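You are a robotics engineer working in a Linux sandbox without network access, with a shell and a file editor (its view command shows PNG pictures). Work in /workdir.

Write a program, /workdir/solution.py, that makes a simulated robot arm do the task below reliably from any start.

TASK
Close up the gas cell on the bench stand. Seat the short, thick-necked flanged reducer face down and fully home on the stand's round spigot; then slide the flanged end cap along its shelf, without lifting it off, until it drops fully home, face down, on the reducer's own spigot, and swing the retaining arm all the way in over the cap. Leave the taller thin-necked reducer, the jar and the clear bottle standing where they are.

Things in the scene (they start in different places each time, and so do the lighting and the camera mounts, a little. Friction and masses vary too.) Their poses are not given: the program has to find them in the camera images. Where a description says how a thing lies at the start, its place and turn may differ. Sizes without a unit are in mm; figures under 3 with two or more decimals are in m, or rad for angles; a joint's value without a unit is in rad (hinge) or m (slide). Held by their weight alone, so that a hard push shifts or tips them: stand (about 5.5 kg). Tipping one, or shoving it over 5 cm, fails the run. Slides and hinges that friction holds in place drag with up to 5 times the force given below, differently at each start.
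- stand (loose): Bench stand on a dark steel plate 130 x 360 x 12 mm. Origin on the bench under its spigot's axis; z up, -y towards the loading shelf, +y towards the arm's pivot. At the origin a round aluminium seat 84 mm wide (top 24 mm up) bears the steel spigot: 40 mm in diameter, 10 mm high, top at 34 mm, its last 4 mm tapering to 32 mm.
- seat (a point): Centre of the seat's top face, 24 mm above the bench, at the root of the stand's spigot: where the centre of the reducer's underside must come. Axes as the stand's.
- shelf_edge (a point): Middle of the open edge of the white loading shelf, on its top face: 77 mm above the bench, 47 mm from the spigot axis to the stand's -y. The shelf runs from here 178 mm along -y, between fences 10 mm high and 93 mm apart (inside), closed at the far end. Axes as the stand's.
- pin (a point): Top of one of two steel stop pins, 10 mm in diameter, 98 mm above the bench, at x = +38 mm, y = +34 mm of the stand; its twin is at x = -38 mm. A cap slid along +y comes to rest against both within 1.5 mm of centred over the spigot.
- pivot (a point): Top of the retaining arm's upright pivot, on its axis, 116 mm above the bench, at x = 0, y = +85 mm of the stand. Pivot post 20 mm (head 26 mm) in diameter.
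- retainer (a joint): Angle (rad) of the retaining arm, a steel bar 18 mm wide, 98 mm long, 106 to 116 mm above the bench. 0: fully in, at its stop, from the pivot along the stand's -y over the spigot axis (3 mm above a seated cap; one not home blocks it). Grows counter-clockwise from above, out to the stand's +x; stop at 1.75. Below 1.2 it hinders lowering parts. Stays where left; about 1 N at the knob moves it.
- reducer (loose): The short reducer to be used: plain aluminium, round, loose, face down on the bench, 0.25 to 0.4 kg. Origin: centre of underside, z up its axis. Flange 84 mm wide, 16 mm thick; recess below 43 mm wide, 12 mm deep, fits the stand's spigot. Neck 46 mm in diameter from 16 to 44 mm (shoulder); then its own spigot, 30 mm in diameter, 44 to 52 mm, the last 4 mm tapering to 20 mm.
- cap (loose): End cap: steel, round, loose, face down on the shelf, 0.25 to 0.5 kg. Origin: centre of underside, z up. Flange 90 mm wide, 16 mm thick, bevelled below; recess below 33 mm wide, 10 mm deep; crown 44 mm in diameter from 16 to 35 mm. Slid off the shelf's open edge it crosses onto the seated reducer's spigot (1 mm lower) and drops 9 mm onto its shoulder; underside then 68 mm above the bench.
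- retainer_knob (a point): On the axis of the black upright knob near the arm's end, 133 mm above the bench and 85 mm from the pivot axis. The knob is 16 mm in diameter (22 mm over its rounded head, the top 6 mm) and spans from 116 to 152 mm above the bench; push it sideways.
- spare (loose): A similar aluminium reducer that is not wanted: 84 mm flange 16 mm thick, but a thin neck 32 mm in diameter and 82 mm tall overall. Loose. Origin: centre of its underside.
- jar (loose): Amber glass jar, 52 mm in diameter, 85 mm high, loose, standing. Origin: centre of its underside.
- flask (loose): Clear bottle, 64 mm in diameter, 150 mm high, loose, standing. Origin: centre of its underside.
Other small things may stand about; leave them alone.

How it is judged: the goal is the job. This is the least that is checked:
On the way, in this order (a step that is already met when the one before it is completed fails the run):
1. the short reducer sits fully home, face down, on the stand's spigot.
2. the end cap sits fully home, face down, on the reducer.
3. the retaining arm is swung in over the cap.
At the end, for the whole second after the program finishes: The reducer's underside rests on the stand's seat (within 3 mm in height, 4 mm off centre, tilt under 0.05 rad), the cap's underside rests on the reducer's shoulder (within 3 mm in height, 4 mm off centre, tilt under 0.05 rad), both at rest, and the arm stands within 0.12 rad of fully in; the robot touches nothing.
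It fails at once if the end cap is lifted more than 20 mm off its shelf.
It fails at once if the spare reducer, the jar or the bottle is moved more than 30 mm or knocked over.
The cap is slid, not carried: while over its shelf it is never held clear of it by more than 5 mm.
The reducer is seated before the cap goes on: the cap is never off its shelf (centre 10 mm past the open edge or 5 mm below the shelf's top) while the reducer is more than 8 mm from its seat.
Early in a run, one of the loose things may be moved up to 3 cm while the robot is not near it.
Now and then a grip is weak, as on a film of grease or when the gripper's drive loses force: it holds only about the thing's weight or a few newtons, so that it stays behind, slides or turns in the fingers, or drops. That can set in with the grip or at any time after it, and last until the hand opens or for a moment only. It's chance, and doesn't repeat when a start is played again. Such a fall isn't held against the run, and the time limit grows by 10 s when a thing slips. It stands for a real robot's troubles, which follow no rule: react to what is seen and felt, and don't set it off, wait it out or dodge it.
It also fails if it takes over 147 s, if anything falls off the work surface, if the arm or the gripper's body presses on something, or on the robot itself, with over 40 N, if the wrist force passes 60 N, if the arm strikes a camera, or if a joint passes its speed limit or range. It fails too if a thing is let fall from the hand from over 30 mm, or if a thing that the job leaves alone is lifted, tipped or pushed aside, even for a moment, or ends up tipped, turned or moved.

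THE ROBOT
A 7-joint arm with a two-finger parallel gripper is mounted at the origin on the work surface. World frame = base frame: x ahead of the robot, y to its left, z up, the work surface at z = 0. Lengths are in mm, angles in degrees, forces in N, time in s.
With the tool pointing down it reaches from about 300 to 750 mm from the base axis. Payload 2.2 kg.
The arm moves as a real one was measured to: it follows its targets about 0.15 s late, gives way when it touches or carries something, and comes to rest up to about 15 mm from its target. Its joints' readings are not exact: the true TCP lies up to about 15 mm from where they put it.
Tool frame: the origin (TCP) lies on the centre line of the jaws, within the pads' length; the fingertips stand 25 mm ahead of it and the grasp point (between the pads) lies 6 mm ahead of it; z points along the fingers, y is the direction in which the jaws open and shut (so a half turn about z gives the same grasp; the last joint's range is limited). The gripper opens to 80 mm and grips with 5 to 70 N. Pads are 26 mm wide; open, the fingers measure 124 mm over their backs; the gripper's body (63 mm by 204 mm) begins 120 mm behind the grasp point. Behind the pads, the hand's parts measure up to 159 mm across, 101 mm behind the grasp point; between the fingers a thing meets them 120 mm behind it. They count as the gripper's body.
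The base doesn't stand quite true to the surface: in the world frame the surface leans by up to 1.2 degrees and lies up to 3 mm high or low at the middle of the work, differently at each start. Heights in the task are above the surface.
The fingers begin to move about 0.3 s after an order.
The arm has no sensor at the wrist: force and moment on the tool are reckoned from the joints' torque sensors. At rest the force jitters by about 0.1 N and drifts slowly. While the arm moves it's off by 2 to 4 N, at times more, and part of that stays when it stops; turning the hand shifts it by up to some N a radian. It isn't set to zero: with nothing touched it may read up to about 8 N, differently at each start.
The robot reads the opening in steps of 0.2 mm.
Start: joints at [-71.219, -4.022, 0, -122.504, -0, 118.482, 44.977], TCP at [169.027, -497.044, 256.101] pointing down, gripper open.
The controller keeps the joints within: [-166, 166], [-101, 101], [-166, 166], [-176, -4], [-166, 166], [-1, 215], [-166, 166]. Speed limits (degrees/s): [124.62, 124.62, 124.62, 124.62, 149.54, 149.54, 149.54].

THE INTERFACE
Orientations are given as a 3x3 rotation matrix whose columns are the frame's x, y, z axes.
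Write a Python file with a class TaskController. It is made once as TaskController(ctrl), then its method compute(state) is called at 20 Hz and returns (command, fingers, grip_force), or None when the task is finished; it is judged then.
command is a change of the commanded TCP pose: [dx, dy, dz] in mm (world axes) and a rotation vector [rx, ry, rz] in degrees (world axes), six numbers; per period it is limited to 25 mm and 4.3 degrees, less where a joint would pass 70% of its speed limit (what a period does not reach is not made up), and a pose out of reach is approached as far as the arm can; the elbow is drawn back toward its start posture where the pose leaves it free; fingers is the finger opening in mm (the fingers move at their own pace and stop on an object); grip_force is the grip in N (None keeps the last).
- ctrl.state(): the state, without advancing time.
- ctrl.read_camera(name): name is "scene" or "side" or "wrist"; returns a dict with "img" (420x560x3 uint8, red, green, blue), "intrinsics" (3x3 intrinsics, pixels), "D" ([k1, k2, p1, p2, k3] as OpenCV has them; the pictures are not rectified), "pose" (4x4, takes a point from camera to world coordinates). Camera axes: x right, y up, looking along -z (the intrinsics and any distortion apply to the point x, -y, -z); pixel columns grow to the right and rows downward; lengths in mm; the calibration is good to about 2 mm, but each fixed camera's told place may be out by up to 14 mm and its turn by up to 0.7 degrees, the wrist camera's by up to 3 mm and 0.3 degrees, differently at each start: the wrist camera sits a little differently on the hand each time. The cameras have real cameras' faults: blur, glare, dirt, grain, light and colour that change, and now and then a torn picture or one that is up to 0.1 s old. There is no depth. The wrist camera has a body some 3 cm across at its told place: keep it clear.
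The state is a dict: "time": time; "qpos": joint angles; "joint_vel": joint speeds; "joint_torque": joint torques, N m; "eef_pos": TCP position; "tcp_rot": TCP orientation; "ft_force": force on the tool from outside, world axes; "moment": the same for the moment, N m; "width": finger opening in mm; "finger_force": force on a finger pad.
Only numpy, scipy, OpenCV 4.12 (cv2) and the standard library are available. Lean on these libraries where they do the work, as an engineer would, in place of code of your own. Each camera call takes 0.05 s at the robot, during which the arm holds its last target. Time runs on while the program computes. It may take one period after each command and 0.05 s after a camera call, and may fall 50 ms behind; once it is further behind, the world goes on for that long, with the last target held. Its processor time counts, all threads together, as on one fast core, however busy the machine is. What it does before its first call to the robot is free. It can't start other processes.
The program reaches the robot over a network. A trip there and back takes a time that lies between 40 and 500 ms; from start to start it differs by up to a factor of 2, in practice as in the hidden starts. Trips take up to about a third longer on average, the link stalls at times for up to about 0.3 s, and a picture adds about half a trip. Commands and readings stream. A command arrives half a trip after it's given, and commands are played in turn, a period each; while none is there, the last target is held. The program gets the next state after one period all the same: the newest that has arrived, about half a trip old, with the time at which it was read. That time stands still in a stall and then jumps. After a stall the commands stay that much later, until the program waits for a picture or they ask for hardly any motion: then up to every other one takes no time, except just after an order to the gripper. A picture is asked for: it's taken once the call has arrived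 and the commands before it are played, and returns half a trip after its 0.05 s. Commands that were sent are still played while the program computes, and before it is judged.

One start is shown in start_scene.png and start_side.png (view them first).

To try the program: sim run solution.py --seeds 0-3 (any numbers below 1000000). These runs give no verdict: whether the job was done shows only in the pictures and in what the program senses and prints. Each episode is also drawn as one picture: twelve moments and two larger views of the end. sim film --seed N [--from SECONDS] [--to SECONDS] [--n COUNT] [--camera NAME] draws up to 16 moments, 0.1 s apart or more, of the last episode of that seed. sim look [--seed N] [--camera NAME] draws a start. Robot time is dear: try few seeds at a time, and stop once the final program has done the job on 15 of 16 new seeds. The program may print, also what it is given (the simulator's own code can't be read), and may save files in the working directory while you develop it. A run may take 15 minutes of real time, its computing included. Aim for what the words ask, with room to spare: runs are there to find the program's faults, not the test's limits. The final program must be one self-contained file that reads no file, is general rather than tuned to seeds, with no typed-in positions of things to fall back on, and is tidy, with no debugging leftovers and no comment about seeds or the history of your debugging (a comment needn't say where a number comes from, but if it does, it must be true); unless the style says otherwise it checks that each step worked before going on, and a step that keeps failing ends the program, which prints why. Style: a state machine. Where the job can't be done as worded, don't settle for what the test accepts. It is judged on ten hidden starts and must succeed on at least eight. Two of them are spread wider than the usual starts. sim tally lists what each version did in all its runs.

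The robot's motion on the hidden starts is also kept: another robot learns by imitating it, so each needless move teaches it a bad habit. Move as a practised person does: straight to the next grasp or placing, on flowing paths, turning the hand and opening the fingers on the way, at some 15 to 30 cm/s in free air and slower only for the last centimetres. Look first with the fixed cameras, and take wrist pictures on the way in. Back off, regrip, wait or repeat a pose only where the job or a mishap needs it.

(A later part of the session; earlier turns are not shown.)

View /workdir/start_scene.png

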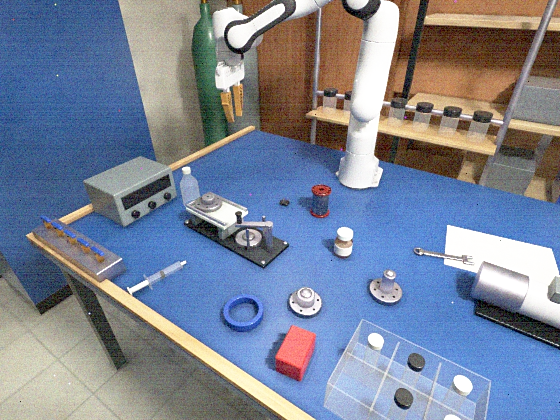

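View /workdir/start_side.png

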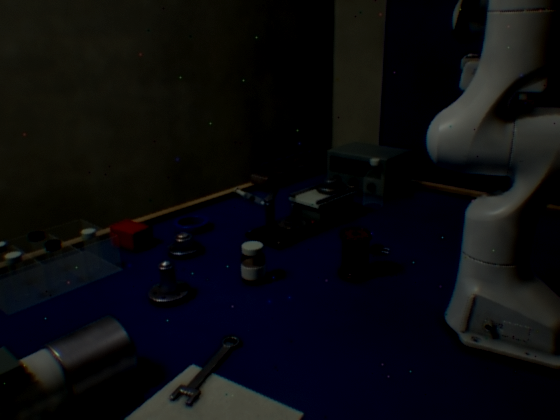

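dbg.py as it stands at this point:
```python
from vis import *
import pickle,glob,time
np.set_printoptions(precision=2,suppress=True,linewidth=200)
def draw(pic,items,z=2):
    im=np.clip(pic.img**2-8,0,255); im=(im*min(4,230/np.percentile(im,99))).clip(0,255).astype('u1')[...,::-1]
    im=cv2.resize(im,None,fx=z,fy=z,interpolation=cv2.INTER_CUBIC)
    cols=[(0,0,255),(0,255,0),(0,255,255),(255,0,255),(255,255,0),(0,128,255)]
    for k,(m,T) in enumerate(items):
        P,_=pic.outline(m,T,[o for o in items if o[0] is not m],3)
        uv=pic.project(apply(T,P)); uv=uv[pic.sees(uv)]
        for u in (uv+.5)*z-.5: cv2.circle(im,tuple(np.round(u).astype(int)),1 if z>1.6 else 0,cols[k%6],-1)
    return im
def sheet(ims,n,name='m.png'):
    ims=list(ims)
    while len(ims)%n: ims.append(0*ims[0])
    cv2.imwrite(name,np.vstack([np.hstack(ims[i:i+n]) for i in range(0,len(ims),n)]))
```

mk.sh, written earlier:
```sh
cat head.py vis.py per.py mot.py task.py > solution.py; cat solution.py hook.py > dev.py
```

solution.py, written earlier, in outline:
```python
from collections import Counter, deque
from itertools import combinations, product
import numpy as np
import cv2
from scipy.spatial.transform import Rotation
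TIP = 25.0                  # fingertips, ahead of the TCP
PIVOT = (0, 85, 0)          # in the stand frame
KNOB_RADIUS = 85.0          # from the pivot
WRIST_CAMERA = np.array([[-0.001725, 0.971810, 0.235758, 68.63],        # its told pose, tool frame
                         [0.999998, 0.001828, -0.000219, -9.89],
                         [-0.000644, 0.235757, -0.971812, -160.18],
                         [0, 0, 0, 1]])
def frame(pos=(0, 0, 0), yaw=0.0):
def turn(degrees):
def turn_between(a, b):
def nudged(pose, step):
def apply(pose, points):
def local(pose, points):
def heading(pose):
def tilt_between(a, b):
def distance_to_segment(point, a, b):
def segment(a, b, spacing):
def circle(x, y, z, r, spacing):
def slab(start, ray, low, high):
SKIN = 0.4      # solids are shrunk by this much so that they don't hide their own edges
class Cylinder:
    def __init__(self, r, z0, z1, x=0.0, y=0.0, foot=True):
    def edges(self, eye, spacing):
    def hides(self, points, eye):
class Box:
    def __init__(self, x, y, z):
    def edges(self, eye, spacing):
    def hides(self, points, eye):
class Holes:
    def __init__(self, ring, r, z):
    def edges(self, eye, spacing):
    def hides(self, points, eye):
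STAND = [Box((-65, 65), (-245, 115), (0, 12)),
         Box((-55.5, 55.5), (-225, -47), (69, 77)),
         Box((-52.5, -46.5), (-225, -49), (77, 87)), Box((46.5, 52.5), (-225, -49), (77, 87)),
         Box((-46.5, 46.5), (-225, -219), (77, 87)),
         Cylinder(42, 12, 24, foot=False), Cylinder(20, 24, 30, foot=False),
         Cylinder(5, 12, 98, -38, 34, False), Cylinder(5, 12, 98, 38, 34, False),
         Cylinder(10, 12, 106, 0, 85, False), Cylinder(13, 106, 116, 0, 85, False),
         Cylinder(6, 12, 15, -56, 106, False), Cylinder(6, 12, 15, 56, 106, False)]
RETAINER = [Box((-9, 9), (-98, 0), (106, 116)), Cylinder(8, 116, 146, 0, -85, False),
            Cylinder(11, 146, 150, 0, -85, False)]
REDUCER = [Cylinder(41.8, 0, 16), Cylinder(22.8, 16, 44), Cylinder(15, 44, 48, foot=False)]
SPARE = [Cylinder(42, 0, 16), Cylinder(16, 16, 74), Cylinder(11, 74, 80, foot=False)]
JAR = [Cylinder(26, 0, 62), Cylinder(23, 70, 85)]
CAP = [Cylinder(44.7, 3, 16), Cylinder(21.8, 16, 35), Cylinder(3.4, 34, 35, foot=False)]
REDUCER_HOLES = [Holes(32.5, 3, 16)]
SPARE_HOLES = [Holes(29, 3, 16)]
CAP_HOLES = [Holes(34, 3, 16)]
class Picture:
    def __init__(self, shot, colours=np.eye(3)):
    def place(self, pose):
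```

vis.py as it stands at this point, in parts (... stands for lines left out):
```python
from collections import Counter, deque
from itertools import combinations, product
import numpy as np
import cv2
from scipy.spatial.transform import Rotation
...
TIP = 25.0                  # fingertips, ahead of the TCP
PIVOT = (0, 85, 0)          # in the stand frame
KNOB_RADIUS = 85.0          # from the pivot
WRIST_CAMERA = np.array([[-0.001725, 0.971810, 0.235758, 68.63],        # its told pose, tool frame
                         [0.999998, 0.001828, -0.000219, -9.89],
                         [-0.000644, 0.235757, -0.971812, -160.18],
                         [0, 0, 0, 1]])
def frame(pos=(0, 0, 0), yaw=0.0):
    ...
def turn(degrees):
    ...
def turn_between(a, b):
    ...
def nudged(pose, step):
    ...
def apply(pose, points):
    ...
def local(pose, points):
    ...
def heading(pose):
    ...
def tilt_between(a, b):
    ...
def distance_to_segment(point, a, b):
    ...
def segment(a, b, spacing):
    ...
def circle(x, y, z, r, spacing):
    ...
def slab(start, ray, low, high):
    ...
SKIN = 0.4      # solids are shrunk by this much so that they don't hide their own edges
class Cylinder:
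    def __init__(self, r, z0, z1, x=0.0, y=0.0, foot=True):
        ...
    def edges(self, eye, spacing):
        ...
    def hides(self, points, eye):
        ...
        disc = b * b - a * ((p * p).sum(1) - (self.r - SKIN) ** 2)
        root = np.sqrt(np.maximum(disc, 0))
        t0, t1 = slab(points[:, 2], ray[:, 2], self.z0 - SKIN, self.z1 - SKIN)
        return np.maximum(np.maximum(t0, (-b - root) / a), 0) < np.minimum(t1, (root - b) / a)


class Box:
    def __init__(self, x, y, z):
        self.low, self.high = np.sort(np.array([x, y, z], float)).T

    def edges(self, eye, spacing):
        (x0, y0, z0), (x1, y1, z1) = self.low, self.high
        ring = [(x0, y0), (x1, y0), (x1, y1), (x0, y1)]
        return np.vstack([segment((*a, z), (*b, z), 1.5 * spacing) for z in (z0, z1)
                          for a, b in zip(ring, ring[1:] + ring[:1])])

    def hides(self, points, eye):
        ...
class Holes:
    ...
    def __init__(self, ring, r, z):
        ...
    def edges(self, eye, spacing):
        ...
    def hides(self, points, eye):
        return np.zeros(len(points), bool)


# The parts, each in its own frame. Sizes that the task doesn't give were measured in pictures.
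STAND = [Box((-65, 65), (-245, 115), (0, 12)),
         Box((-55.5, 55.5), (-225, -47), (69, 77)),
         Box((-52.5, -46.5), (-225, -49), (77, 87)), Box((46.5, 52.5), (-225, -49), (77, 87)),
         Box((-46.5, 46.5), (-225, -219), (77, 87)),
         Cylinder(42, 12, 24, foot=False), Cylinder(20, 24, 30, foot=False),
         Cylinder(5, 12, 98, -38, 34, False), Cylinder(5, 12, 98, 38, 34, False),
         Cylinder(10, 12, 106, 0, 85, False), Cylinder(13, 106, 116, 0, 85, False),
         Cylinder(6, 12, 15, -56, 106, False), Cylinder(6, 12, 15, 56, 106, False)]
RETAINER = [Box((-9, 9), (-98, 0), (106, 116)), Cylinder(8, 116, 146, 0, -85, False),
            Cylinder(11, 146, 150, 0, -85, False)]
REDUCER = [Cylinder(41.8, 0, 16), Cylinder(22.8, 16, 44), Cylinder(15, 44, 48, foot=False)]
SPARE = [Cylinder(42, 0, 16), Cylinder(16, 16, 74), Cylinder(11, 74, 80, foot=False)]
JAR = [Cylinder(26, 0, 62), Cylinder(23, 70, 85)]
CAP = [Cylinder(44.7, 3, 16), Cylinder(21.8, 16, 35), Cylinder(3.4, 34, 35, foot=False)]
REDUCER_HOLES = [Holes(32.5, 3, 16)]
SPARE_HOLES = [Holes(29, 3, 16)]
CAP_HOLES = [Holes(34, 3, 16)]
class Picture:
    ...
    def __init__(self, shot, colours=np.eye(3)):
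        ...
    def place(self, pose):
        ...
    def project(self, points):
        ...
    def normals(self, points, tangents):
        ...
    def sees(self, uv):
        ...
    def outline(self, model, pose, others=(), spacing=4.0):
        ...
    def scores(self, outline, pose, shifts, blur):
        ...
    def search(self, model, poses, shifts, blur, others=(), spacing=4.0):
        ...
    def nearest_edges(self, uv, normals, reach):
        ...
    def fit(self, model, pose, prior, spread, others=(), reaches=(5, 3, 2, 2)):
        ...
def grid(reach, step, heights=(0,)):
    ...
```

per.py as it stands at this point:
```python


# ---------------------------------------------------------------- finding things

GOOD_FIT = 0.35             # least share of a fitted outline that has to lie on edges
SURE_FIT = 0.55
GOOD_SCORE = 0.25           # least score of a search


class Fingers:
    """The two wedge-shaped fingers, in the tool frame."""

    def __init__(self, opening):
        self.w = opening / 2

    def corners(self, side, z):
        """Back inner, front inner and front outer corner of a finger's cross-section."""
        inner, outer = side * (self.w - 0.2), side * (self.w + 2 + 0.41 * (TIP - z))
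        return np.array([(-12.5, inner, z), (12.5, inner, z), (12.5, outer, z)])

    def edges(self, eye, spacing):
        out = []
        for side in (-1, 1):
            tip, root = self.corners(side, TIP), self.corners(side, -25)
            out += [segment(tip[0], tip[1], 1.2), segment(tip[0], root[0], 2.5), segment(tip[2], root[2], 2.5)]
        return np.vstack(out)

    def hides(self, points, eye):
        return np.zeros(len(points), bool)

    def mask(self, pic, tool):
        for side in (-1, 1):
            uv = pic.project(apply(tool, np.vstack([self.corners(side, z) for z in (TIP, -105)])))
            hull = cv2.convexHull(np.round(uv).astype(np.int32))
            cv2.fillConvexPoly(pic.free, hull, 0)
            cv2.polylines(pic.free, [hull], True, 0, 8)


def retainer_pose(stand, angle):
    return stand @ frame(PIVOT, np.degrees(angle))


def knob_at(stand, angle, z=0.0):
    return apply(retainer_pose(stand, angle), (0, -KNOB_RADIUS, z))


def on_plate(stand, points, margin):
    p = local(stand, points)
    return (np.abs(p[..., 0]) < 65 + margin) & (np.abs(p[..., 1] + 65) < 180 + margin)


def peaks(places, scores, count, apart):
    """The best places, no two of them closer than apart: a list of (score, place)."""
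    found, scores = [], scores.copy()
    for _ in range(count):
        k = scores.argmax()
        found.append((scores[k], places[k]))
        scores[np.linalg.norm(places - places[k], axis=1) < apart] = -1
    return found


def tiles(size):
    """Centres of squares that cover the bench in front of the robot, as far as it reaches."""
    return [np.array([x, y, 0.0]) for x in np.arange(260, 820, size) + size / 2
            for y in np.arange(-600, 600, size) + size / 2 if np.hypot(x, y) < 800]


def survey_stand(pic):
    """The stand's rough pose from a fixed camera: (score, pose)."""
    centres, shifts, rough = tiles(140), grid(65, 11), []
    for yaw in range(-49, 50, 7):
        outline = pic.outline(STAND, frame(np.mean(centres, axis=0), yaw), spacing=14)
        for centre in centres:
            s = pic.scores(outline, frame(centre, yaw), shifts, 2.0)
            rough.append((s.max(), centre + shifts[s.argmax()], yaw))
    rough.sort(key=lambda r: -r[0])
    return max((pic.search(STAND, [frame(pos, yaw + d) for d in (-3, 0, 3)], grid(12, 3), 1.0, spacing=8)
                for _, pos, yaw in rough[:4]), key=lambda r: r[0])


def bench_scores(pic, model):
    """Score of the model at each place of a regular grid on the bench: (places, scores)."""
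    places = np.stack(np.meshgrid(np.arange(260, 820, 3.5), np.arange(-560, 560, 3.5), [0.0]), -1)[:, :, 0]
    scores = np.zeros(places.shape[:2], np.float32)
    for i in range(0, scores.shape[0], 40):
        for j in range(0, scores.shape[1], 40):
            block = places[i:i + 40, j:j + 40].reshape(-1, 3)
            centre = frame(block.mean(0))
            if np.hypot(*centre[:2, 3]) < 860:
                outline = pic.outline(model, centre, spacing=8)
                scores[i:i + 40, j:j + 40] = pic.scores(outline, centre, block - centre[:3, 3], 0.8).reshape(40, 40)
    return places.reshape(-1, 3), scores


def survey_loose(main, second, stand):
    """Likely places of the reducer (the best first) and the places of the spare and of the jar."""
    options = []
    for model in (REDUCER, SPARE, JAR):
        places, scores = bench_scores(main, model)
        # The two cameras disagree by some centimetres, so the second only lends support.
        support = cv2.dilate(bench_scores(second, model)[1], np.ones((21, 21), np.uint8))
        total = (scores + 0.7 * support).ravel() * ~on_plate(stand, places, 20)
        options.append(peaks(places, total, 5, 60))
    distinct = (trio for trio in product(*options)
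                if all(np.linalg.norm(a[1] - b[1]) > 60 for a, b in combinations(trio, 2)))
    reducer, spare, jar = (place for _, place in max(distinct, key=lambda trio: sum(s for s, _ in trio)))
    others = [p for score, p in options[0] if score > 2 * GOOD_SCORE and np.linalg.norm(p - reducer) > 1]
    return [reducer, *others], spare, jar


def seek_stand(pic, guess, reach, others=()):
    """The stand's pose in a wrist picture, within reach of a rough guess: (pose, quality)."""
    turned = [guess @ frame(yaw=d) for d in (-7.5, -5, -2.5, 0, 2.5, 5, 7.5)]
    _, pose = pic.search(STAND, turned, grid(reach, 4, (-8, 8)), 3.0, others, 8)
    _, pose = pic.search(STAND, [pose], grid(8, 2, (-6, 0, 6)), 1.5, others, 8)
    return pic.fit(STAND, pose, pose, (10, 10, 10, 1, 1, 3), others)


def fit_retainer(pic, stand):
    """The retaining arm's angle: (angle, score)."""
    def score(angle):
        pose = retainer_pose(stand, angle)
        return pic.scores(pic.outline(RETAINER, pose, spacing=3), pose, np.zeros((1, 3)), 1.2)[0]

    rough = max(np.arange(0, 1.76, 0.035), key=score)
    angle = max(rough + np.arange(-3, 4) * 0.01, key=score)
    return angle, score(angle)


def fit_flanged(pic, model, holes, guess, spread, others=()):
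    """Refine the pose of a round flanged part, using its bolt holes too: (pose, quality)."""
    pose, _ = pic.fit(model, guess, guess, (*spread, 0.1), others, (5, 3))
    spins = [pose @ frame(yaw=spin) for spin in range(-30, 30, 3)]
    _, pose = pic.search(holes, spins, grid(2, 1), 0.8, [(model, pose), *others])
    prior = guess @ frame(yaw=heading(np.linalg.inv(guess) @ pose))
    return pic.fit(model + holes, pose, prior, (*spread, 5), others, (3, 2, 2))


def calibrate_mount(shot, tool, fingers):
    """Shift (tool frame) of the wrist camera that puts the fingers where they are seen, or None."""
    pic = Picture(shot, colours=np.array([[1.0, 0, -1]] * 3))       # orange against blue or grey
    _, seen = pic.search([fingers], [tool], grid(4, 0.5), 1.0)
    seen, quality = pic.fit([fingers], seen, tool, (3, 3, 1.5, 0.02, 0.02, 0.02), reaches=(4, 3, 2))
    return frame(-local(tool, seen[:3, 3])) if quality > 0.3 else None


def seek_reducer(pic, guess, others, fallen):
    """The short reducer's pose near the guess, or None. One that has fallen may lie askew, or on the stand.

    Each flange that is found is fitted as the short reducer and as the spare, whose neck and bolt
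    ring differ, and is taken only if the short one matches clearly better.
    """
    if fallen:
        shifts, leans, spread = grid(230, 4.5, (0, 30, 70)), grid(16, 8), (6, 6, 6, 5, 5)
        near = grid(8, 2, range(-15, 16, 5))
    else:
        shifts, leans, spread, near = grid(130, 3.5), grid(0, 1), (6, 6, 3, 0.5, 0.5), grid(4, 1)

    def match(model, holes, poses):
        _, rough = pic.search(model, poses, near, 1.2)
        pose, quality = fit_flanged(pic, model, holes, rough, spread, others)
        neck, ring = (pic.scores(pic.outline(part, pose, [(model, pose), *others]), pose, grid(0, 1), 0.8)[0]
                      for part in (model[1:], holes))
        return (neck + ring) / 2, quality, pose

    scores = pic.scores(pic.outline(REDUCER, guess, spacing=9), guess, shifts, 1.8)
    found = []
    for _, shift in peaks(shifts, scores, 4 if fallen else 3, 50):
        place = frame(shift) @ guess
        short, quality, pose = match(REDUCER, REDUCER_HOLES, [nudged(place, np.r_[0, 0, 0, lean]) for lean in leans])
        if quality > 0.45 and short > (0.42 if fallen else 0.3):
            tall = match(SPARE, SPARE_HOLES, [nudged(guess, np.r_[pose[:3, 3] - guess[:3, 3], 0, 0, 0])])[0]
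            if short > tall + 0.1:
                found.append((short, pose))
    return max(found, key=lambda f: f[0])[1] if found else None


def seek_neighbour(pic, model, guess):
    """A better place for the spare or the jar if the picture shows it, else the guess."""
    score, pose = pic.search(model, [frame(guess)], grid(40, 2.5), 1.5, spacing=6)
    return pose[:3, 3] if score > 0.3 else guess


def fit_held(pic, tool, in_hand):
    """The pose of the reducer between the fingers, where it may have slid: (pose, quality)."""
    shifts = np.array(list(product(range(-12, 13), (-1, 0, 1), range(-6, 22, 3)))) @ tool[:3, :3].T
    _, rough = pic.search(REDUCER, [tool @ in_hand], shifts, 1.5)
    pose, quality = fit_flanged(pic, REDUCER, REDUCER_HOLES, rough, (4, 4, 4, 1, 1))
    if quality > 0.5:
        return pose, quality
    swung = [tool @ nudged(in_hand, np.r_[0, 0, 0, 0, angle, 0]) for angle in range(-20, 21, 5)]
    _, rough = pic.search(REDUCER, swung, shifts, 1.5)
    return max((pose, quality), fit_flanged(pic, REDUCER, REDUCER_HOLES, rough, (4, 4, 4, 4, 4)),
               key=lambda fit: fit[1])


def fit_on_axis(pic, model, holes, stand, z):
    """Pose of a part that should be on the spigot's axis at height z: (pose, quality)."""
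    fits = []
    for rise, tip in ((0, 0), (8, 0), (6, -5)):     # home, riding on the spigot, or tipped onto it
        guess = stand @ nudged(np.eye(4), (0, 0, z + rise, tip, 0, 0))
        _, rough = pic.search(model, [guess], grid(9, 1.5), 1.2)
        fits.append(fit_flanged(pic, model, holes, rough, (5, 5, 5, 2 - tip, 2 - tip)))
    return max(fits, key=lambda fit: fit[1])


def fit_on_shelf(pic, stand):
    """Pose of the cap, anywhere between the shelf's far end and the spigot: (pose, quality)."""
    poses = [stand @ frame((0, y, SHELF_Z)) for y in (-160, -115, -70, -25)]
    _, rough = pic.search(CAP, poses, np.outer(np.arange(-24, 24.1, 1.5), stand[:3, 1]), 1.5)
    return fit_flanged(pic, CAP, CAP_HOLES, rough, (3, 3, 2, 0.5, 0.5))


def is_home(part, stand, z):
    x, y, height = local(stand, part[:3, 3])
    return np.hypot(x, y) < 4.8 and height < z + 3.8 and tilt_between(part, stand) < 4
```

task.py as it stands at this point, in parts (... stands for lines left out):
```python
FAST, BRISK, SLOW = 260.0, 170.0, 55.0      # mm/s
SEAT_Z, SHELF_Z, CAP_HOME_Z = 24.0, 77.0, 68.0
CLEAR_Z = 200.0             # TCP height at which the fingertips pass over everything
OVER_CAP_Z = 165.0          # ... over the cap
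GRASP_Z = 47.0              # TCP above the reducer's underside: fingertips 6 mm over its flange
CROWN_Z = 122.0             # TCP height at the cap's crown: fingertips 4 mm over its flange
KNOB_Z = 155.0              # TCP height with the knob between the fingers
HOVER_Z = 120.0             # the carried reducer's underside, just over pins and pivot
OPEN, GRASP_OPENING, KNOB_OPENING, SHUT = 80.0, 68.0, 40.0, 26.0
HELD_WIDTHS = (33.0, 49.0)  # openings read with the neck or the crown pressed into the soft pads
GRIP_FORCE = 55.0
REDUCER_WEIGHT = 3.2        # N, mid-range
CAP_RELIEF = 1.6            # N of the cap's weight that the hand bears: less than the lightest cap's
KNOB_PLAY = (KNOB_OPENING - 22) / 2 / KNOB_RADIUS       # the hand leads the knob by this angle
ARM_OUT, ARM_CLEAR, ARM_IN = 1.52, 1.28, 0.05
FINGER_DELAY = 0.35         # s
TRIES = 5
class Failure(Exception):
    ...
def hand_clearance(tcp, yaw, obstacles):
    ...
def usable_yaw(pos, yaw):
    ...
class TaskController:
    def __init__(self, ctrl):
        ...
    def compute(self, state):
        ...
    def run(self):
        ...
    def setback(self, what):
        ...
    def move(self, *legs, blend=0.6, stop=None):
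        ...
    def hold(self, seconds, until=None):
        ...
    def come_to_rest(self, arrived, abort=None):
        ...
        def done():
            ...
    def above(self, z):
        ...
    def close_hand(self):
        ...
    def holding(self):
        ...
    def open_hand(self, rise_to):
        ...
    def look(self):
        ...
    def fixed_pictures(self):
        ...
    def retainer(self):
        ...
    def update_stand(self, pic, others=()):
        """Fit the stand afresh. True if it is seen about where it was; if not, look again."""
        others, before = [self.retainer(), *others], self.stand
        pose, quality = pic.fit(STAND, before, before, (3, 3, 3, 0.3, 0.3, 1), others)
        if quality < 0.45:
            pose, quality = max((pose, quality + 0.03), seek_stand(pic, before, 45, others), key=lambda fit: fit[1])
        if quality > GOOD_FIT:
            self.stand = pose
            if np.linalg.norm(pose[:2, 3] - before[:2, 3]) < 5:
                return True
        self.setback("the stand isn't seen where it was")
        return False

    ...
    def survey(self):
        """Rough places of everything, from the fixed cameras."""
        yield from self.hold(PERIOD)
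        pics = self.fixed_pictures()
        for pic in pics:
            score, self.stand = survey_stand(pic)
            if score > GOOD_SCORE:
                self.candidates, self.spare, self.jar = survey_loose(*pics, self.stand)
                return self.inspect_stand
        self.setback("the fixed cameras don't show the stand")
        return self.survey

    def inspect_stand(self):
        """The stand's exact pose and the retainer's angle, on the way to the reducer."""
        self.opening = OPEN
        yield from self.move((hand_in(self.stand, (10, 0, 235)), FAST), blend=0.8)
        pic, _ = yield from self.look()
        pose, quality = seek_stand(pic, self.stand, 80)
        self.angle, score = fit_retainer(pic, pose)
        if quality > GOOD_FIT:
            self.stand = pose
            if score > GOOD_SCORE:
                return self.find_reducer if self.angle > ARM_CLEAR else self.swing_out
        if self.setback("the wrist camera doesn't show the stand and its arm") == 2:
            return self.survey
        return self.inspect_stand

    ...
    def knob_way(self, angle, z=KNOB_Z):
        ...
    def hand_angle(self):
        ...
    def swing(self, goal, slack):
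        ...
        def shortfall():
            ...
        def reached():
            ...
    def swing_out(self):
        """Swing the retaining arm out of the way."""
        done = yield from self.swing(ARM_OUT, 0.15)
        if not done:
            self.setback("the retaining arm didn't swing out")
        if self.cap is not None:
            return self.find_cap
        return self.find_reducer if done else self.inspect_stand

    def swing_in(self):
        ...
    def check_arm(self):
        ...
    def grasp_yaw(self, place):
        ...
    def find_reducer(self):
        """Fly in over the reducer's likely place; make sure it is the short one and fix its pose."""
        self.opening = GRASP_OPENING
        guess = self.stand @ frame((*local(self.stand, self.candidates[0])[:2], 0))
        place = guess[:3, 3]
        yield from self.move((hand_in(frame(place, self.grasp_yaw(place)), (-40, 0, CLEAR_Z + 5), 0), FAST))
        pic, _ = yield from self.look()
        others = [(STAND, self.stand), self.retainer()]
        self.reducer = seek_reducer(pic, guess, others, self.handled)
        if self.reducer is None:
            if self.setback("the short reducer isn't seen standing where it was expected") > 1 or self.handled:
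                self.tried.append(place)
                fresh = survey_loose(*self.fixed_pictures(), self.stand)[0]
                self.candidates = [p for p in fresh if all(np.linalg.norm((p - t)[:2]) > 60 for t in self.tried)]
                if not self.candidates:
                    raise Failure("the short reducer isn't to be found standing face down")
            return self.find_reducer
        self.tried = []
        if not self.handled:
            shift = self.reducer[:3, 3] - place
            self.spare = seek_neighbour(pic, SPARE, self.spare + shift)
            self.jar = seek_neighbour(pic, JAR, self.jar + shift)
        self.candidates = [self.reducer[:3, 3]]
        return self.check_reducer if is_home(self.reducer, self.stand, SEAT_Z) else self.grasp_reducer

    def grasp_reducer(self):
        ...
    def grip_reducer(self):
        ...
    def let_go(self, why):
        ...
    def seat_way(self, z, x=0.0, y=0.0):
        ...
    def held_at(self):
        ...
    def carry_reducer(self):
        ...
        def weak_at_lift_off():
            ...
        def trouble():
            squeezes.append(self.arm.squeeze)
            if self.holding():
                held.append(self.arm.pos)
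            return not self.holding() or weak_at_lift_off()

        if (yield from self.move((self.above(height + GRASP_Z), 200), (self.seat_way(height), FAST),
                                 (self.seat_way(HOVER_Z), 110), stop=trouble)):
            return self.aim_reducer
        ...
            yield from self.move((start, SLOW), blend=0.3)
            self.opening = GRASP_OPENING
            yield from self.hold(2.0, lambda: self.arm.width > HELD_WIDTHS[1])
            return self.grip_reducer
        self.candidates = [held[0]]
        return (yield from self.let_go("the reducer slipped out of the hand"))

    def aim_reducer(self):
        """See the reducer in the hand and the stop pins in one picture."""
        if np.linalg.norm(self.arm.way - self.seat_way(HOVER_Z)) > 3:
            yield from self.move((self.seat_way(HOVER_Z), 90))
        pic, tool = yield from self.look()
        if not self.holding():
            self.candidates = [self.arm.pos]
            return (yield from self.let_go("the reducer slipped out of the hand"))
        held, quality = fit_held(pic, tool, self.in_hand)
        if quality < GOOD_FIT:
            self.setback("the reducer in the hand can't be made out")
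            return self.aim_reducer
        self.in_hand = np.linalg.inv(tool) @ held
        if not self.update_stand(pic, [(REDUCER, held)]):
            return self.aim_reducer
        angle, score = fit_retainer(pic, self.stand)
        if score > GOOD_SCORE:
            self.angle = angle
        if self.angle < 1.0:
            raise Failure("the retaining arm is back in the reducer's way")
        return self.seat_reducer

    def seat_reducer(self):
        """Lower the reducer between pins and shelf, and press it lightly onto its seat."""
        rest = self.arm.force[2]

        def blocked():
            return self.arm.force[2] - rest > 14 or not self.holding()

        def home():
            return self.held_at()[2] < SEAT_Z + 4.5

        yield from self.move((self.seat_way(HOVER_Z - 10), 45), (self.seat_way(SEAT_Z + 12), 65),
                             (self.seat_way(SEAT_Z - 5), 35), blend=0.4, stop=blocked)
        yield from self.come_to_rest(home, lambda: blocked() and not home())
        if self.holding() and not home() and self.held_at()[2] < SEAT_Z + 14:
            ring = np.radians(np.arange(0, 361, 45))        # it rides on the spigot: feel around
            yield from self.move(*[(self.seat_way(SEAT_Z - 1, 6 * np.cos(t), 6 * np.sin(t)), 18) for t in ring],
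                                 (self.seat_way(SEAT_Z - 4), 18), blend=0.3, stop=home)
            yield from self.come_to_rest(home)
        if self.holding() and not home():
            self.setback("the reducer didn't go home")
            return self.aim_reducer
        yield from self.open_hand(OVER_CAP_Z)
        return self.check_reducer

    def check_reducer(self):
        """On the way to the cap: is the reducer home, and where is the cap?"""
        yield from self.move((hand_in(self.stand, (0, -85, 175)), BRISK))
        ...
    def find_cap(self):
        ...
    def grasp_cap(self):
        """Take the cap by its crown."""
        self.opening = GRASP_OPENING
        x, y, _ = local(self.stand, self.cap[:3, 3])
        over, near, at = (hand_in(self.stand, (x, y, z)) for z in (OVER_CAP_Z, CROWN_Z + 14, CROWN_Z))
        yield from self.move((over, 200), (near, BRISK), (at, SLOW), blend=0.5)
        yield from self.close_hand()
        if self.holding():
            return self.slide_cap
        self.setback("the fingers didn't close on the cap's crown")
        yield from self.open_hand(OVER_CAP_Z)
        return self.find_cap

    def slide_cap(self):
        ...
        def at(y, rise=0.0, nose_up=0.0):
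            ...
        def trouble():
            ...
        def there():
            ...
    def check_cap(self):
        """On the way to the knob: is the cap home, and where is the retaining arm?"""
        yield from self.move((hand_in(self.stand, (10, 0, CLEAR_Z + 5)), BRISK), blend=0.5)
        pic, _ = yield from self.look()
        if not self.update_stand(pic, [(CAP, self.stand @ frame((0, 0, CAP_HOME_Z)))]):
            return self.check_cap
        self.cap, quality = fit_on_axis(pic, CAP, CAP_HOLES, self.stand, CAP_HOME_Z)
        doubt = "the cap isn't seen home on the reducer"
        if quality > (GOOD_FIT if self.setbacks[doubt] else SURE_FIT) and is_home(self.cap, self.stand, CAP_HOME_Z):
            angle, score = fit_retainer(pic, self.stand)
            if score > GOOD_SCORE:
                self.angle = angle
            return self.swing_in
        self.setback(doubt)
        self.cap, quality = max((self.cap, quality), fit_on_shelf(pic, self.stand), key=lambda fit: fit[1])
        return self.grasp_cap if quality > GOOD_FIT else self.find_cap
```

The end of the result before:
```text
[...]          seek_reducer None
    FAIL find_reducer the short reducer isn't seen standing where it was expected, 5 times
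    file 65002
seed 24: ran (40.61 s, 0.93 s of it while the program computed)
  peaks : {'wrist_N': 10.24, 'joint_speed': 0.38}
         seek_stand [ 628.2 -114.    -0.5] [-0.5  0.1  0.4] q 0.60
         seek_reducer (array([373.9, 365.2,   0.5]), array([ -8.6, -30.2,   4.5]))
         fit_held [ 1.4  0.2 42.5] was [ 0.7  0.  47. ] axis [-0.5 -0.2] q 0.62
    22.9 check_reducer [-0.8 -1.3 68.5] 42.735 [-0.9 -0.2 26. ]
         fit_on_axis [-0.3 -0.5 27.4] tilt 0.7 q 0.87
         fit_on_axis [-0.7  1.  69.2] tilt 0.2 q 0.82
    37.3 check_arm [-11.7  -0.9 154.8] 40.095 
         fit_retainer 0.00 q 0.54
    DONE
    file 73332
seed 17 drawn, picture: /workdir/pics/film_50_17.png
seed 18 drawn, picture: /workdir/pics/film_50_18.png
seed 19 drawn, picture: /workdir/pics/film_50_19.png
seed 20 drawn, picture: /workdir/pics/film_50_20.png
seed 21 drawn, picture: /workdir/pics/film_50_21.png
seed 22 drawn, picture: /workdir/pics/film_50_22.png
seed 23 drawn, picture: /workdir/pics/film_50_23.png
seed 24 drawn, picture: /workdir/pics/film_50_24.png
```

```bash
cd /workdir; cat > lib.py <<'E'
from dbg import *
from solution import *
def load(k):
    f=glob.glob(f'*/r{k}.pkl');f=[a for a in f if a.startswith('data')] or sorted(f)[::-1];return pickle.load(open(f[0],'rb'))
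def pic_of(p,i,mount=None):
    d=p[i];d=dict(d,pose=d['true']@d['pose']);tool=d['pose']@np.linalg.inv(WRIST_CAMERA);pic=Picture(d);pic.place(tool@(p[-1]['mount'] if mount is None else mount)@WRIST_CAMERA);Fingers(d['state']['width']).mask(pic,tool);return pic,tool
E
python3 - <<'E'
from lib import *
ims=[]
for k,i in ((79011,2),(81604,2),(65002,2),(65002,3),(87429,4),(81604,4)):
    p,l=load(k);pic,tool=pic_of(p,i);it=[(STAND,p[i+1]['stand'])];print(p[-1]['mount'][:3,3])
    if i==4: it.append((REDUCER+REDUCER_HOLES[:0],tool@p[i+1]['in_hand']));it.append((REDUCER_HOLES,tool@p[i+1]['in_hand']))
    ims.append(draw(pic,it,2.2)[:,320:960])
sheet(ims,3)
E
```

View /workdir/m.png

```text
[-1.44 -0.51  1.1 ]
[ 0.28 -0.75 -0.62]
[ 2.45 -0.7   1.58]
[ 2.45 -0.7   1.58]
[1.05 1.29 0.51]
[ 0.28 -0.75 -0.62]
```

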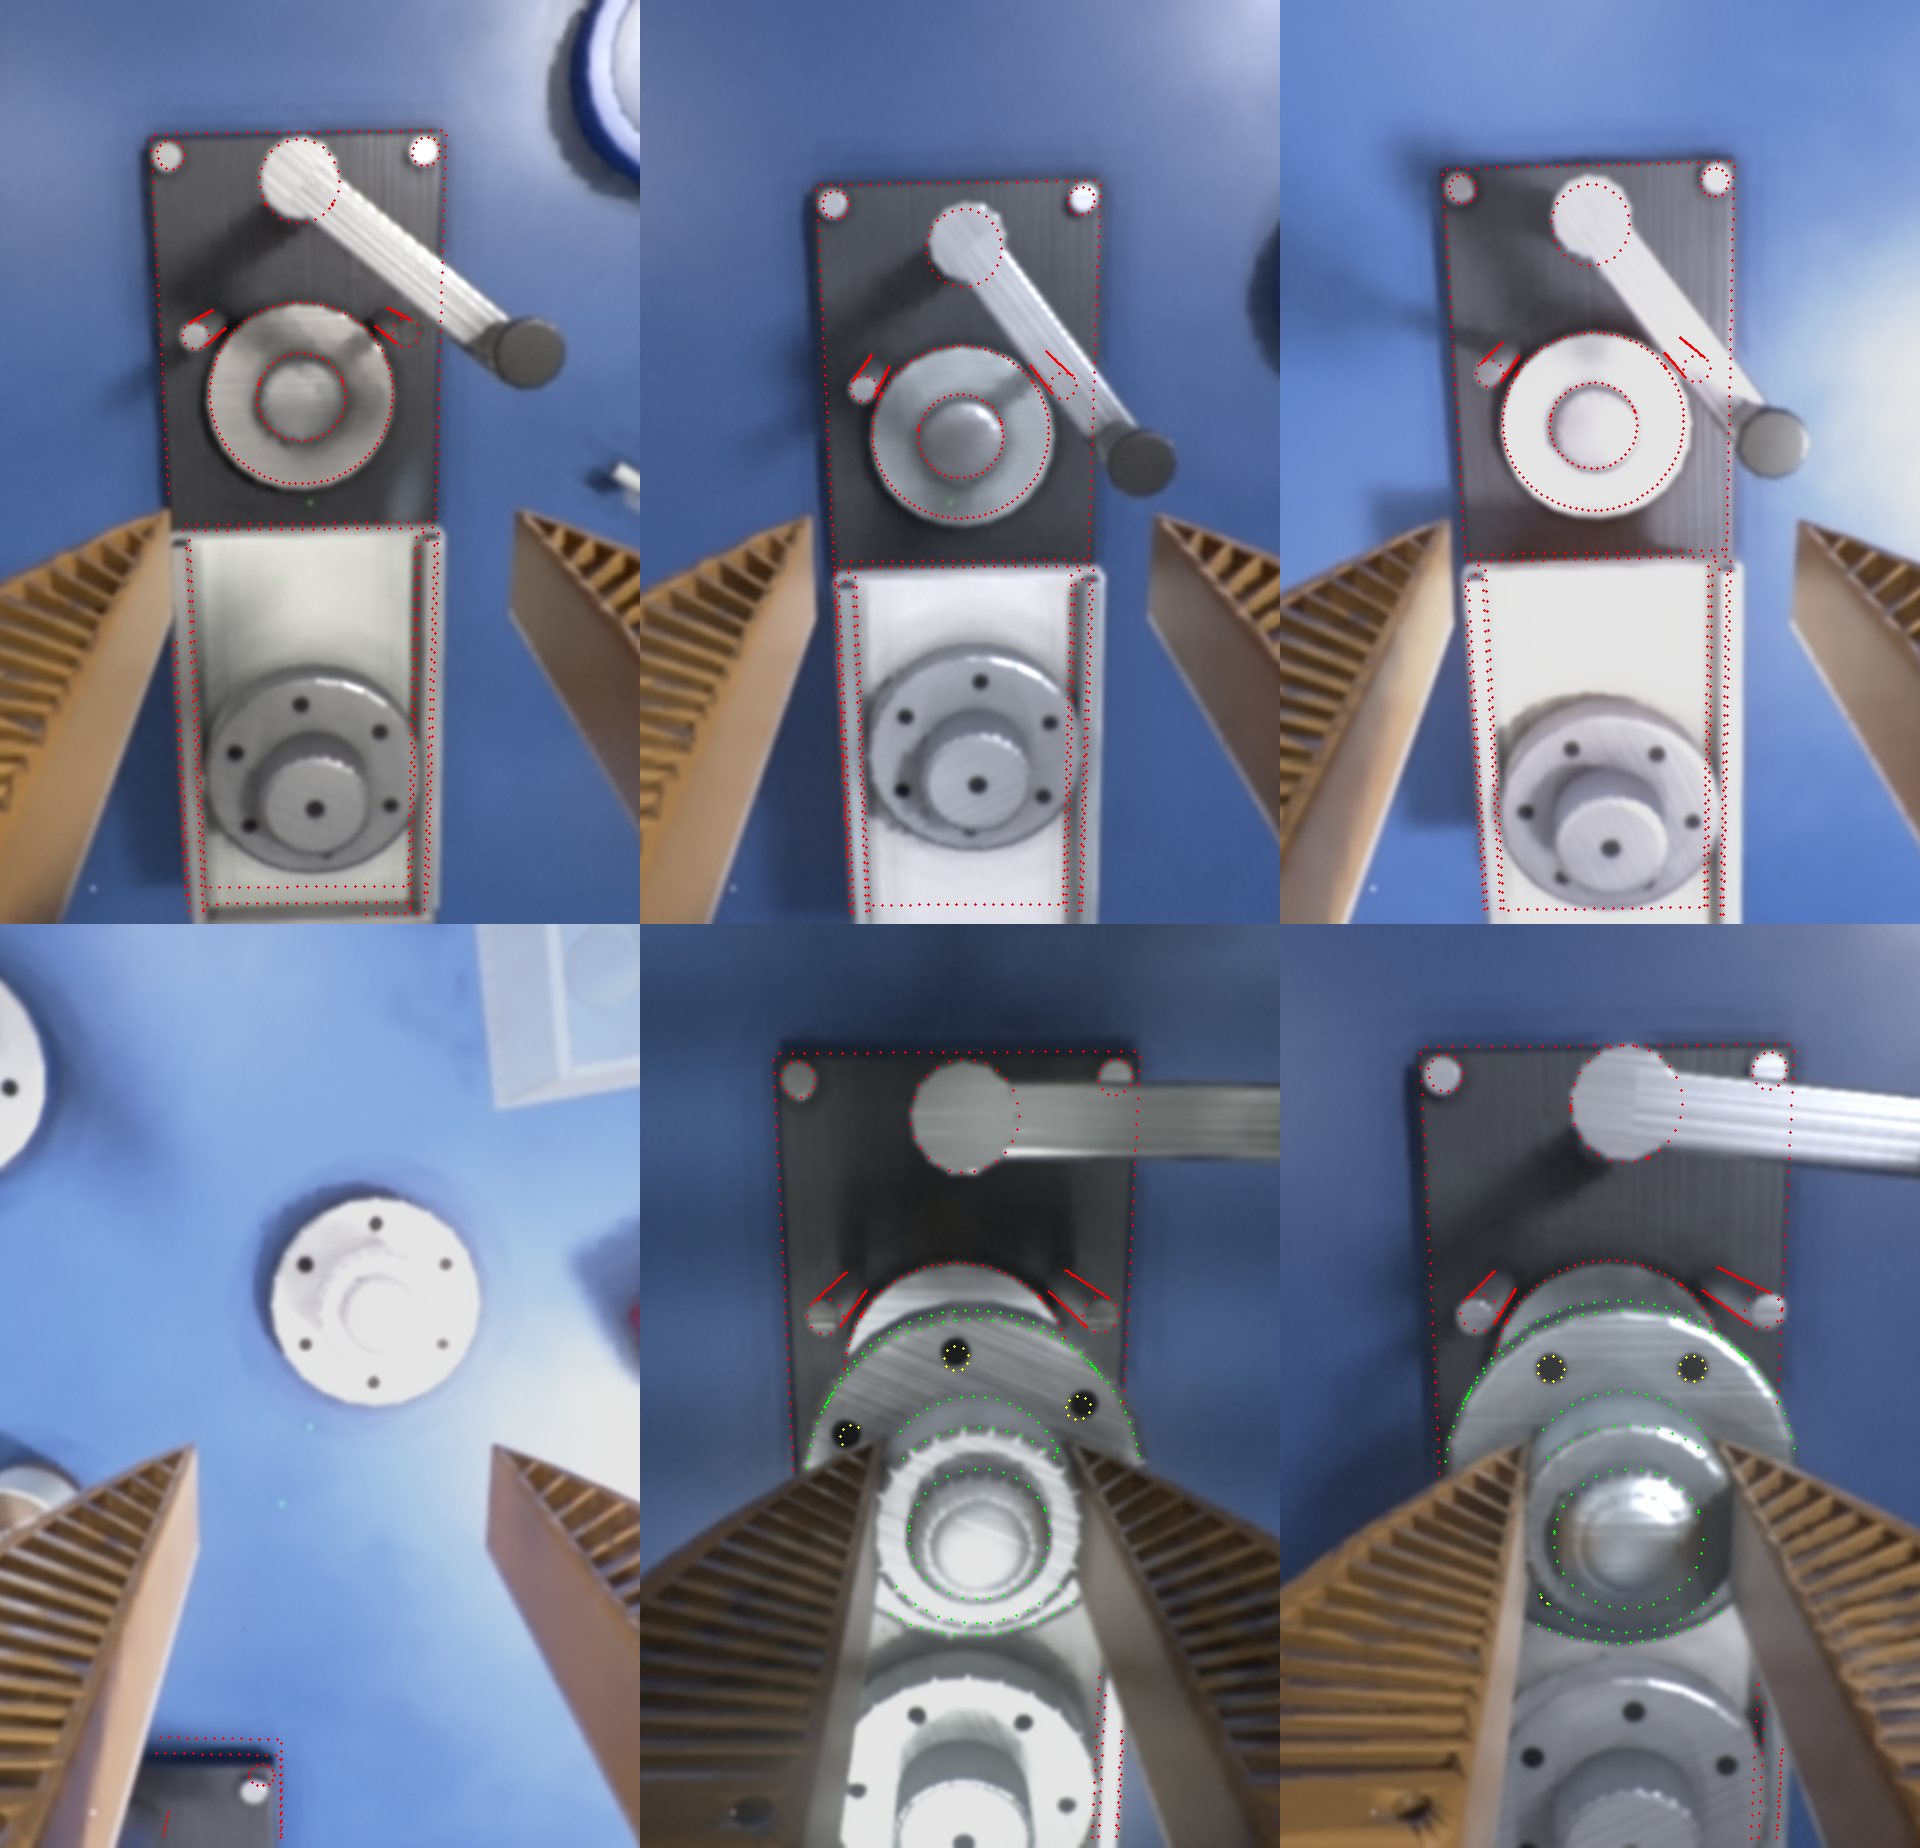

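```bash
cd /workdir; python3 - <<'E'
s=open('vis.py').read()
s=s.replace('''    def __init__(self, x, y, z):
        self.low, self.high = np.sort(np.array([x, y, z], float)).T

    def edges(self, eye, spacing):
''','''    def __init__(self, x, y, z, faint=False):
        self.low, self.high = np.array([x, y, z], float).T
        self.faint = faint              # its edges are too weak and crowded to be fitted

    def edges(self, eye, spacing):
        if self.faint:
            return np.zeros((0, 6))
''')
s=s.replace("Box((-52.5, -46.5), (-225, -49), (77, 87)), Box((46.5, 52.5), (-225, -49), (77, 87)),","Box((-52.5, -46.5), (-225, -49), (77, 87), faint=True),\n         Box((46.5, 52.5), (-225, -49), (77, 87), faint=True),")
s=s.replace("Box((-46.5, 46.5), (-225, -219), (77, 87))","Box((-46.5, 46.5), (-225, -219), (77, 87), faint=True)")
open('vis.py','w').write(s)
s=open('per.py').read()
a=s.index("def seek_stand");b=s.index("def fit_retainer")
s=s[:a]+'''def best_fit(fits):
    return max(fits, key=lambda fit: fit[1])


def seek_stand(pic, guess, reach, others=()):
    """The stand's pose in a wrist picture, within reach of a rough guess: (pose, quality)."""
    turned = [guess @ frame(yaw=d) for d in (-7.5, -5, -2.5, 0, 2.5, 5, 7.5)]
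    _, rough = pic.search(STAND, turned, grid(reach, 4), 3.0, others, 8)
    fits = []
    for rise in (-6, 0, 6):
        turned = [rough @ frame((0, 0, rise), d) for d in (-1.2, 0, 1.2)]
        _, pose = pic.search(STAND, turned, grid(6, 1.5), 1.2, others, 6)
        fits.append(pic.fit(STAND, pose, rough, (10, 10, 5, 0.8, 0.8, 3), others))
    return best_fit(fits)


'''+s[b:]
a=s.index("def fit_held");b=s.index("def fit_on_axis")
s=s[:a]+'''def fit_held(pic, tool, in_hand):
    """The pose of the reducer between the fingers, where it may have slid or swung: (pose, quality)."""
    shifts = np.array(list(product(range(-9, 10), (-1, 0, 1), [0]))) @ tool[:3, :3].T

    def attempt(slid, swung, spread):
        guess = tool @ nudged(in_hand, (0, 0, slid, 0, swung, 0))
        pose, quality = fit_flanged(pic, REDUCER, REDUCER_HOLES, pic.search(REDUCER, [guess], shifts, 1.5)[1], spread)
        return pose, quality - 0.004 * abs(slid + 2)

    fit = best_fit(attempt(slid, 0, (4, 4, 2, 0.7, 0.7)) for slid in (-5, -2, 2))
    if fit[1] > SURE_FIT:
        return fit
    return best_fit([fit, *(attempt(slid, swung, (4, 4, 4, 4, 4)) for slid in (2, 9, 16) for swung in (-12, 0, 12))])


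'''+s[b:]
s=s.replace("    return max(fits, key=lambda fit: fit[1])\n\n\ndef fit_on_shelf","    return best_fit(fits)\n\n\ndef fit_on_shelf")
s=s.replace("if quality > 0.45 and short > (0.42 if fallen else 0.3):","if quality > GOOD_FIT and short > (0.42 if fallen else 0.2) and (fallen or not on_plate(stand, pose[:3, 3], 0)):")
s=s.replace("def seek_reducer(pic, guess, others, fallen):","def seek_reducer(pic, guess, stand, fallen):").replace("    if fallen:\n        shifts","    others = [(STAND, stand)]\n    if fallen:\n        shifts")
open('per.py','w').write(s)
s=open('task.py').read()
s=s.replace("        others = [(STAND, self.stand), self.retainer()]\n","").replace("seek_reducer(pic, guess, others,","seek_reducer(pic, guess, self.stand,")
s=s.replace("max((pose, quality + 0.03), seek_stand(pic, before, 45, others), key=lambda fit: fit[1])","best_fit([(pose, quality), seek_stand(pic, before, 45, others)])").replace("max((self.cap, quality), fit_on_shelf(pic, self.stand), key=lambda fit: fit[1])","best_fit([(self.cap, quality), fit_on_shelf(pic, self.stand)])")
s=s.replace("if quality < 0.45:\n            pose, q","if quality < SURE_FIT:\n            pose, q")
a=s.index("        def home():");b=s.index("        yield from self.open_hand(OVER_CAP_Z)\n        return self.check_reducer")
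s=s[:a]+'''        def home():
            return self.held_at()[2] < SEAT_Z + 6

        yield from self.move((self.seat_way(HOVER_Z - 10), 45), (self.seat_way(SEAT_Z + 12), 65),
                             (self.seat_way(SEAT_Z - 5), 35), blend=0.4, stop=blocked)
        yield from self.come_to_rest(home, lambda: blocked() and not home())
        if self.holding() and self.held_at()[2] > SEAT_Z + 16:
            self.setback("the reducer caught on its way down")
            return self.aim_reducer
        if self.holding() and not home():
            ring = np.radians(np.arange(0, 361, 45))        # it rides on the spigot: feel around
            yield from self.move(*[(self.seat_way(SEAT_Z, 6 * np.cos(t), 6 * np.sin(t)), 18) for t in ring],
                                 (self.seat_way(SEAT_Z - 3), 18), blend=0.3, stop=home)
            yield from self.come_to_rest(home)
'''+s[b:]
open('task.py','w').write(s)
E
sh mk.sh; cat > reg.py <<'E'
from lib import *
import sys
from multiprocessing import Pool
np.set_printoptions(precision=1,suppress=True,linewidth=250,floatmode='fixed')
def one(f):
    p,l=pickle.load(open(f,'rb'))
    if 'true' not in p[0]: return ''
    sc,S=survey_stand(Picture(p[0]));o=f'{f[-10:-4]} sv{sc:.2f}';seen=set();ang=0;H=None
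    for i,d in enumerate(p):
        st=d['st']
        if d['name']!='wrist' or st in seen: continue
        seen.add(st);pic,tool=pic_of(p,i)
        def upd(oth):
            oth=[(RETAINER,retainer_pose(S,d['angle']))]+oth
            T,q=pic.fit(STAND,S,S,(3,3,3,.3,.3,1),oth);r=''
            if q<SURE_FIT: T,q=best_fit([(T,q),seek_stand(pic,S,45,oth)]);r='*'
            return T,f' |{local(S,T[:3,3])} {q:.2f}{r}'
        if st=='inspect_stand':
            S,q=seek_stand(pic,S,80);a,s=fit_retainer(pic,S);o+=f' z{S[2,3]:5.1f} q{q:.2f} a{s:.2f}'
        if st=='find_reducer':
            g=S@frame((*local(S,d['cands'][0])[:2],0));R=seek_reducer(pic,g,S,False);o+=' R None' if R is None else f' R{local(S,R[:3,3])[2]:4.1f}'
        if st=='aim_reducer':
            H,q=fit_held(pic,tool,d['in_hand']);S,t=upd([(REDUCER,H)]);h=local(tool,H[:3,3])
            z=[local(S,a[0]['eef_pos']+a[0]['tcp_rot']@h) for a in l if a[2]=='seat_reducer'];z=min(z,key=lambda a:a[2]) if z else np.zeros(3)
            o+=t+f' held{h-d["in_hand"][:3,3]} {q:.2f} touch{z-[0,0,24]}'
        if st=='check_reducer':
            S,t=upd([(REDUCER,S@frame((0,0,24)))]);T,q=fit_on_axis(pic,REDUCER,REDUCER_HOLES,S,24);o+=t+f' red{local(S,T[:3,3])-[0,0,24]} {tilt_between(T,S):.1f} {q:.2f}'
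        if st=='check_cap':
            S,t=upd([(CAP,S@frame((0,0,68)))]);T,q=fit_on_axis(pic,CAP,CAP_HOLES,S,68);o+=t+f' cap{local(S,T[:3,3])[2]-68:.1f} {tilt_between(T,S):.1f} {q:.2f}'
    return o
if __name__=='__main__':
    for o in Pool(4).map(one,sorted(glob.glob('data/r*'))+sorted(glob.glob('old2/r*'))):
        if o: print(o)
E
OMP_NUM_THREADS=1 python3 reg.py
```

```text
r65002 sv0.53 z  4.0 q0.64 a0.55 R 3.5
r69949 sv0.52 z  0.8 q0.58 a0.62 R 0.1 |[ 0.5  0.4 -1.4] 0.64 held[ 1.4  0.4 -1.7] 0.65 touch[-0.3 -0.3  1.9] |[-0.5 -0.1  1.4] 0.72 red[ 0.5 -0.9  0.9] 0.5 0.80 |[0.1 0.1 0.0] 0.51* cap-1.5 0.7 0.82
r70056 sv0.40 z  2.4 q0.72 a0.61 R 1.3 |[-0.1 -0.5 -1.1] 0.65 held[ 0.0  0.6 -2.1] 0.63 touch[-0.1 -0.2  0.7] |[ 0.0 -0.4  1.1] 0.68 red[0.3 0.3 0.1] 1.0 0.68 |[-0.3  0.6  0.6] 0.57 cap-0.4 0.4 0.73
r73332 sv0.53 z -0.6 q0.73 a0.73 R 4.1 |[-0.3 -0.2 -2.2] 0.80 held[ 0.7  0.2 -5.4] 0.62 touch[-1.1 -0.2  3.8] |[-0.1  0.1  0.6] 0.71 red[-0.4 -0.5  2.7] 0.2 0.87 |[ 0.2 -0.4 -0.0] 0.68 cap1.8 0.0 0.83
r79011 sv0.53 z -0.5 q0.73 a0.56 R-2.6 |[-0.5 -0.4 -1.6] 0.70 held[-0.0 -0.9 -5.0] 0.59 touch[-0.7 -0.1  0.3]
r81604 sv0.52 z -2.9 q0.63 a0.59 R-0.5 |[-0.4 -0.5 -0.7] 0.71 held[-0.4 -0.5 -7.2] 0.58 touch[-0.8 -0.2 -0.1] |[-0.3  0.1  2.0] 0.59 red[ 0.0  0.6 -1.4] 0.8 0.78 |[ 0.7  0.1 -0.9] 0.67 cap-1.2 0.1 0.82
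r81916 sv0.50 z -2.6 q0.71 a0.50 R 2.6 |[-0.5  0.1  0.2] 0.74 held[ 1.1  0.0 -4.6] 0.68 touch[-0.5  0.0  1.3] |[ 0.2 -0.0  0.8] 0.69 red[ 0.5 -0.2  0.8] 0.3 0.82 |[ 0.2 -0.6 -0.6] 0.56 cap-0.3 1.1 0.74
r87429 sv0.50 z -2.6 q0.69 a0.52 R 0.4 |[-0.1 -0.2 -0.3] 0.76 held[-0.7 -0.2 -2.7] 0.56 touch[-0.5  1.4  3.8] |[ 0.3 -0.1 -0.5] 0.80 red[-0.5  0.6  4.0] 2.2 0.83 |[-0.3 -1.5  0.1] 0.64 cap-3.8 0.4 0.69
r10424 sv0.41 z -1.2 q0.68 a0.69 R-0.5 |[-0.5 -0.2 -2.0] 0.65 held[ 0.4  0.4 -0.6] 0.77 touch[-2.0 -0.3  1.3] |[ 0.0 -0.0  1.3] 0.81 red[-1.1 -0.6  1.3] 0.2 0.81 |[-0.1 -1.0 -0.7] 0.56* cap0.1 0.1 0.82
r53906 sv0.57 z -0.1 q0.71 a0.53 R 0.4 |[-0.2  0.1 -0.3] 0.76 held[ 1.7 -0.3 -3.2] 0.76 touch[-1.6 -1.0  1.5] |[-0.3 -0.0  1.2] 0.65 red[-0.9 -1.5  0.8] 0.7 0.77 |[ 0.7 -0.1  0.0] 0.67 cap-0.2 0.2 0.80
r56022 sv0.47 z -4.1 q0.67 a0.58 R-0.3 |[ 0.0  0.1 -1.6] 0.74 held[ 0.0  0.4 -0.4] 0.65 touch[-2.0 -1.1  1.2] |[-0.1 -0.6  0.9] 0.79 red[-0.9 -1.8  0.9] 1.8 0.78 |[ 0.0  0.3 -0.5] 0.59 cap-1.2 1.4 0.83
r63994 sv0.49 z -5.1 q0.54 a0.57 R 4.3 |[1.2 0.9 0.0] 0.63 held[-0.3  0.2 -3.3] 0.78 touch[-1.1 -1.3  5.9] |[ 0.4 -0.5  2.8] 0.75 red[-0.8 -1.6  3.9] 0.2 0.79 |[0.1 0.5 0.2] 0.62 cap1.0 0.3 0.81
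r64919 sv0.48 z -1.9 q0.70 a0.60 R-0.2 |[ 0.0 -0.0 -1.0] 0.72 held[ 1.1 -0.5 -3.1] 0.66 touch[0.1 2.5 1.3] |[ 0.1 -0.2 -1.8] 0.69 red[-0.3  0.3  1.6] 3.8 0.74 |[ 0.3 -0.8  0.7] 0.61 cap-1.6 0.4 0.75
r72997 sv0.56 z -2.0 q0.76 a0.48 R-0.3 |[ 0.0 -0.1 -0.4] 0.70 held[ 1.3 -0.3 -4.3] 0.59 touch[-1.8  0.5  1.0] |[-0.3 -0.1  1.1] 0.60 red[-1.4 -0.6  0.1] 0.2 0.79 |[0.3 0.1 0.2] 0.62 cap-0.7 0.1 0.71
r78252 sv0.38 z  1.2 q0.73 a0.68 R-0.2
r78405 sv0.38 z -3.1 q0.76 a0.60 R 0.1 |[-0.4 -0.4 -1.4] 0.79 held[ 0.3 -0.0 -3.0] 0.72 touch[-1.8 -0.7  0.8] |[0.1 0.1 0.9] 0.72 red[-1.0 -1.0  0.0] 0.6 0.82 |[0.2 0.1 0.4] 0.66 cap-0.7 0.6 0.71
r79520 sv0.48 z -1.5 q0.76 a0.66 R 1.1 |[-0.3 -0.4 -0.1] 0.68 held[ 1.3 -0.1 -5.5] 0.65 touch[-1.3  1.8  4.0] |[-0.3  0.1  0.5] 0.75 red[-0.4  1.4 -0.5] 0.8 0.73 |[ 0.3 -0.4 -0.4] 0.69 cap-2.8 0.9 0.74
r80271 sv0.49 z -1.6 q0.73 a0.64 R 0.2 |[-0.5 -0.7 -1.0] 0.73 held[ 1.3  0.3 -5.3] 0.79 touch[-1.8 -1.2 -0.0] |[-0.1  0.1  0.6] 0.69 red[-1.4 -1.5  1.1] 2.1 0.72 |[ 0.3 -0.0 -0.3] 0.69 cap-1.2 0.3 0.81
r81345 sv0.40 z  1.4 q0.70 a0.57 R 1.2 |[-0.0 -0.0 -1.2] 0.71 held[ 1.6 -0.2 -0.8] 0.72 touch[-1.8 -0.8  1.7] |[-0.4 -0.3  1.4] 0.73 red[-1.1 -1.0  0.6] 0.8 0.71 |[0.6 0.1 0.4] 0.57 cap0.1 0.2 0.77
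r96243 sv0.51 z -2.0 q0.79 a0.54 R 0.0
r96674 sv0.39 z  1.8 q0.67 a0.60 R 0.6 |[ 0.1 -0.3 -0.4] 0.77 held[ 1.6  0.7 -1.0] 0.60 touch[-0.2 -0.2  1.8] |[0.1 0.0 0.2] 0.75 red[ 0.0 -0.6  3.3] 2.2 0.77 |[-0.1  0.0  0.0] 0.62 cap-2.2 0.5 0.76
```

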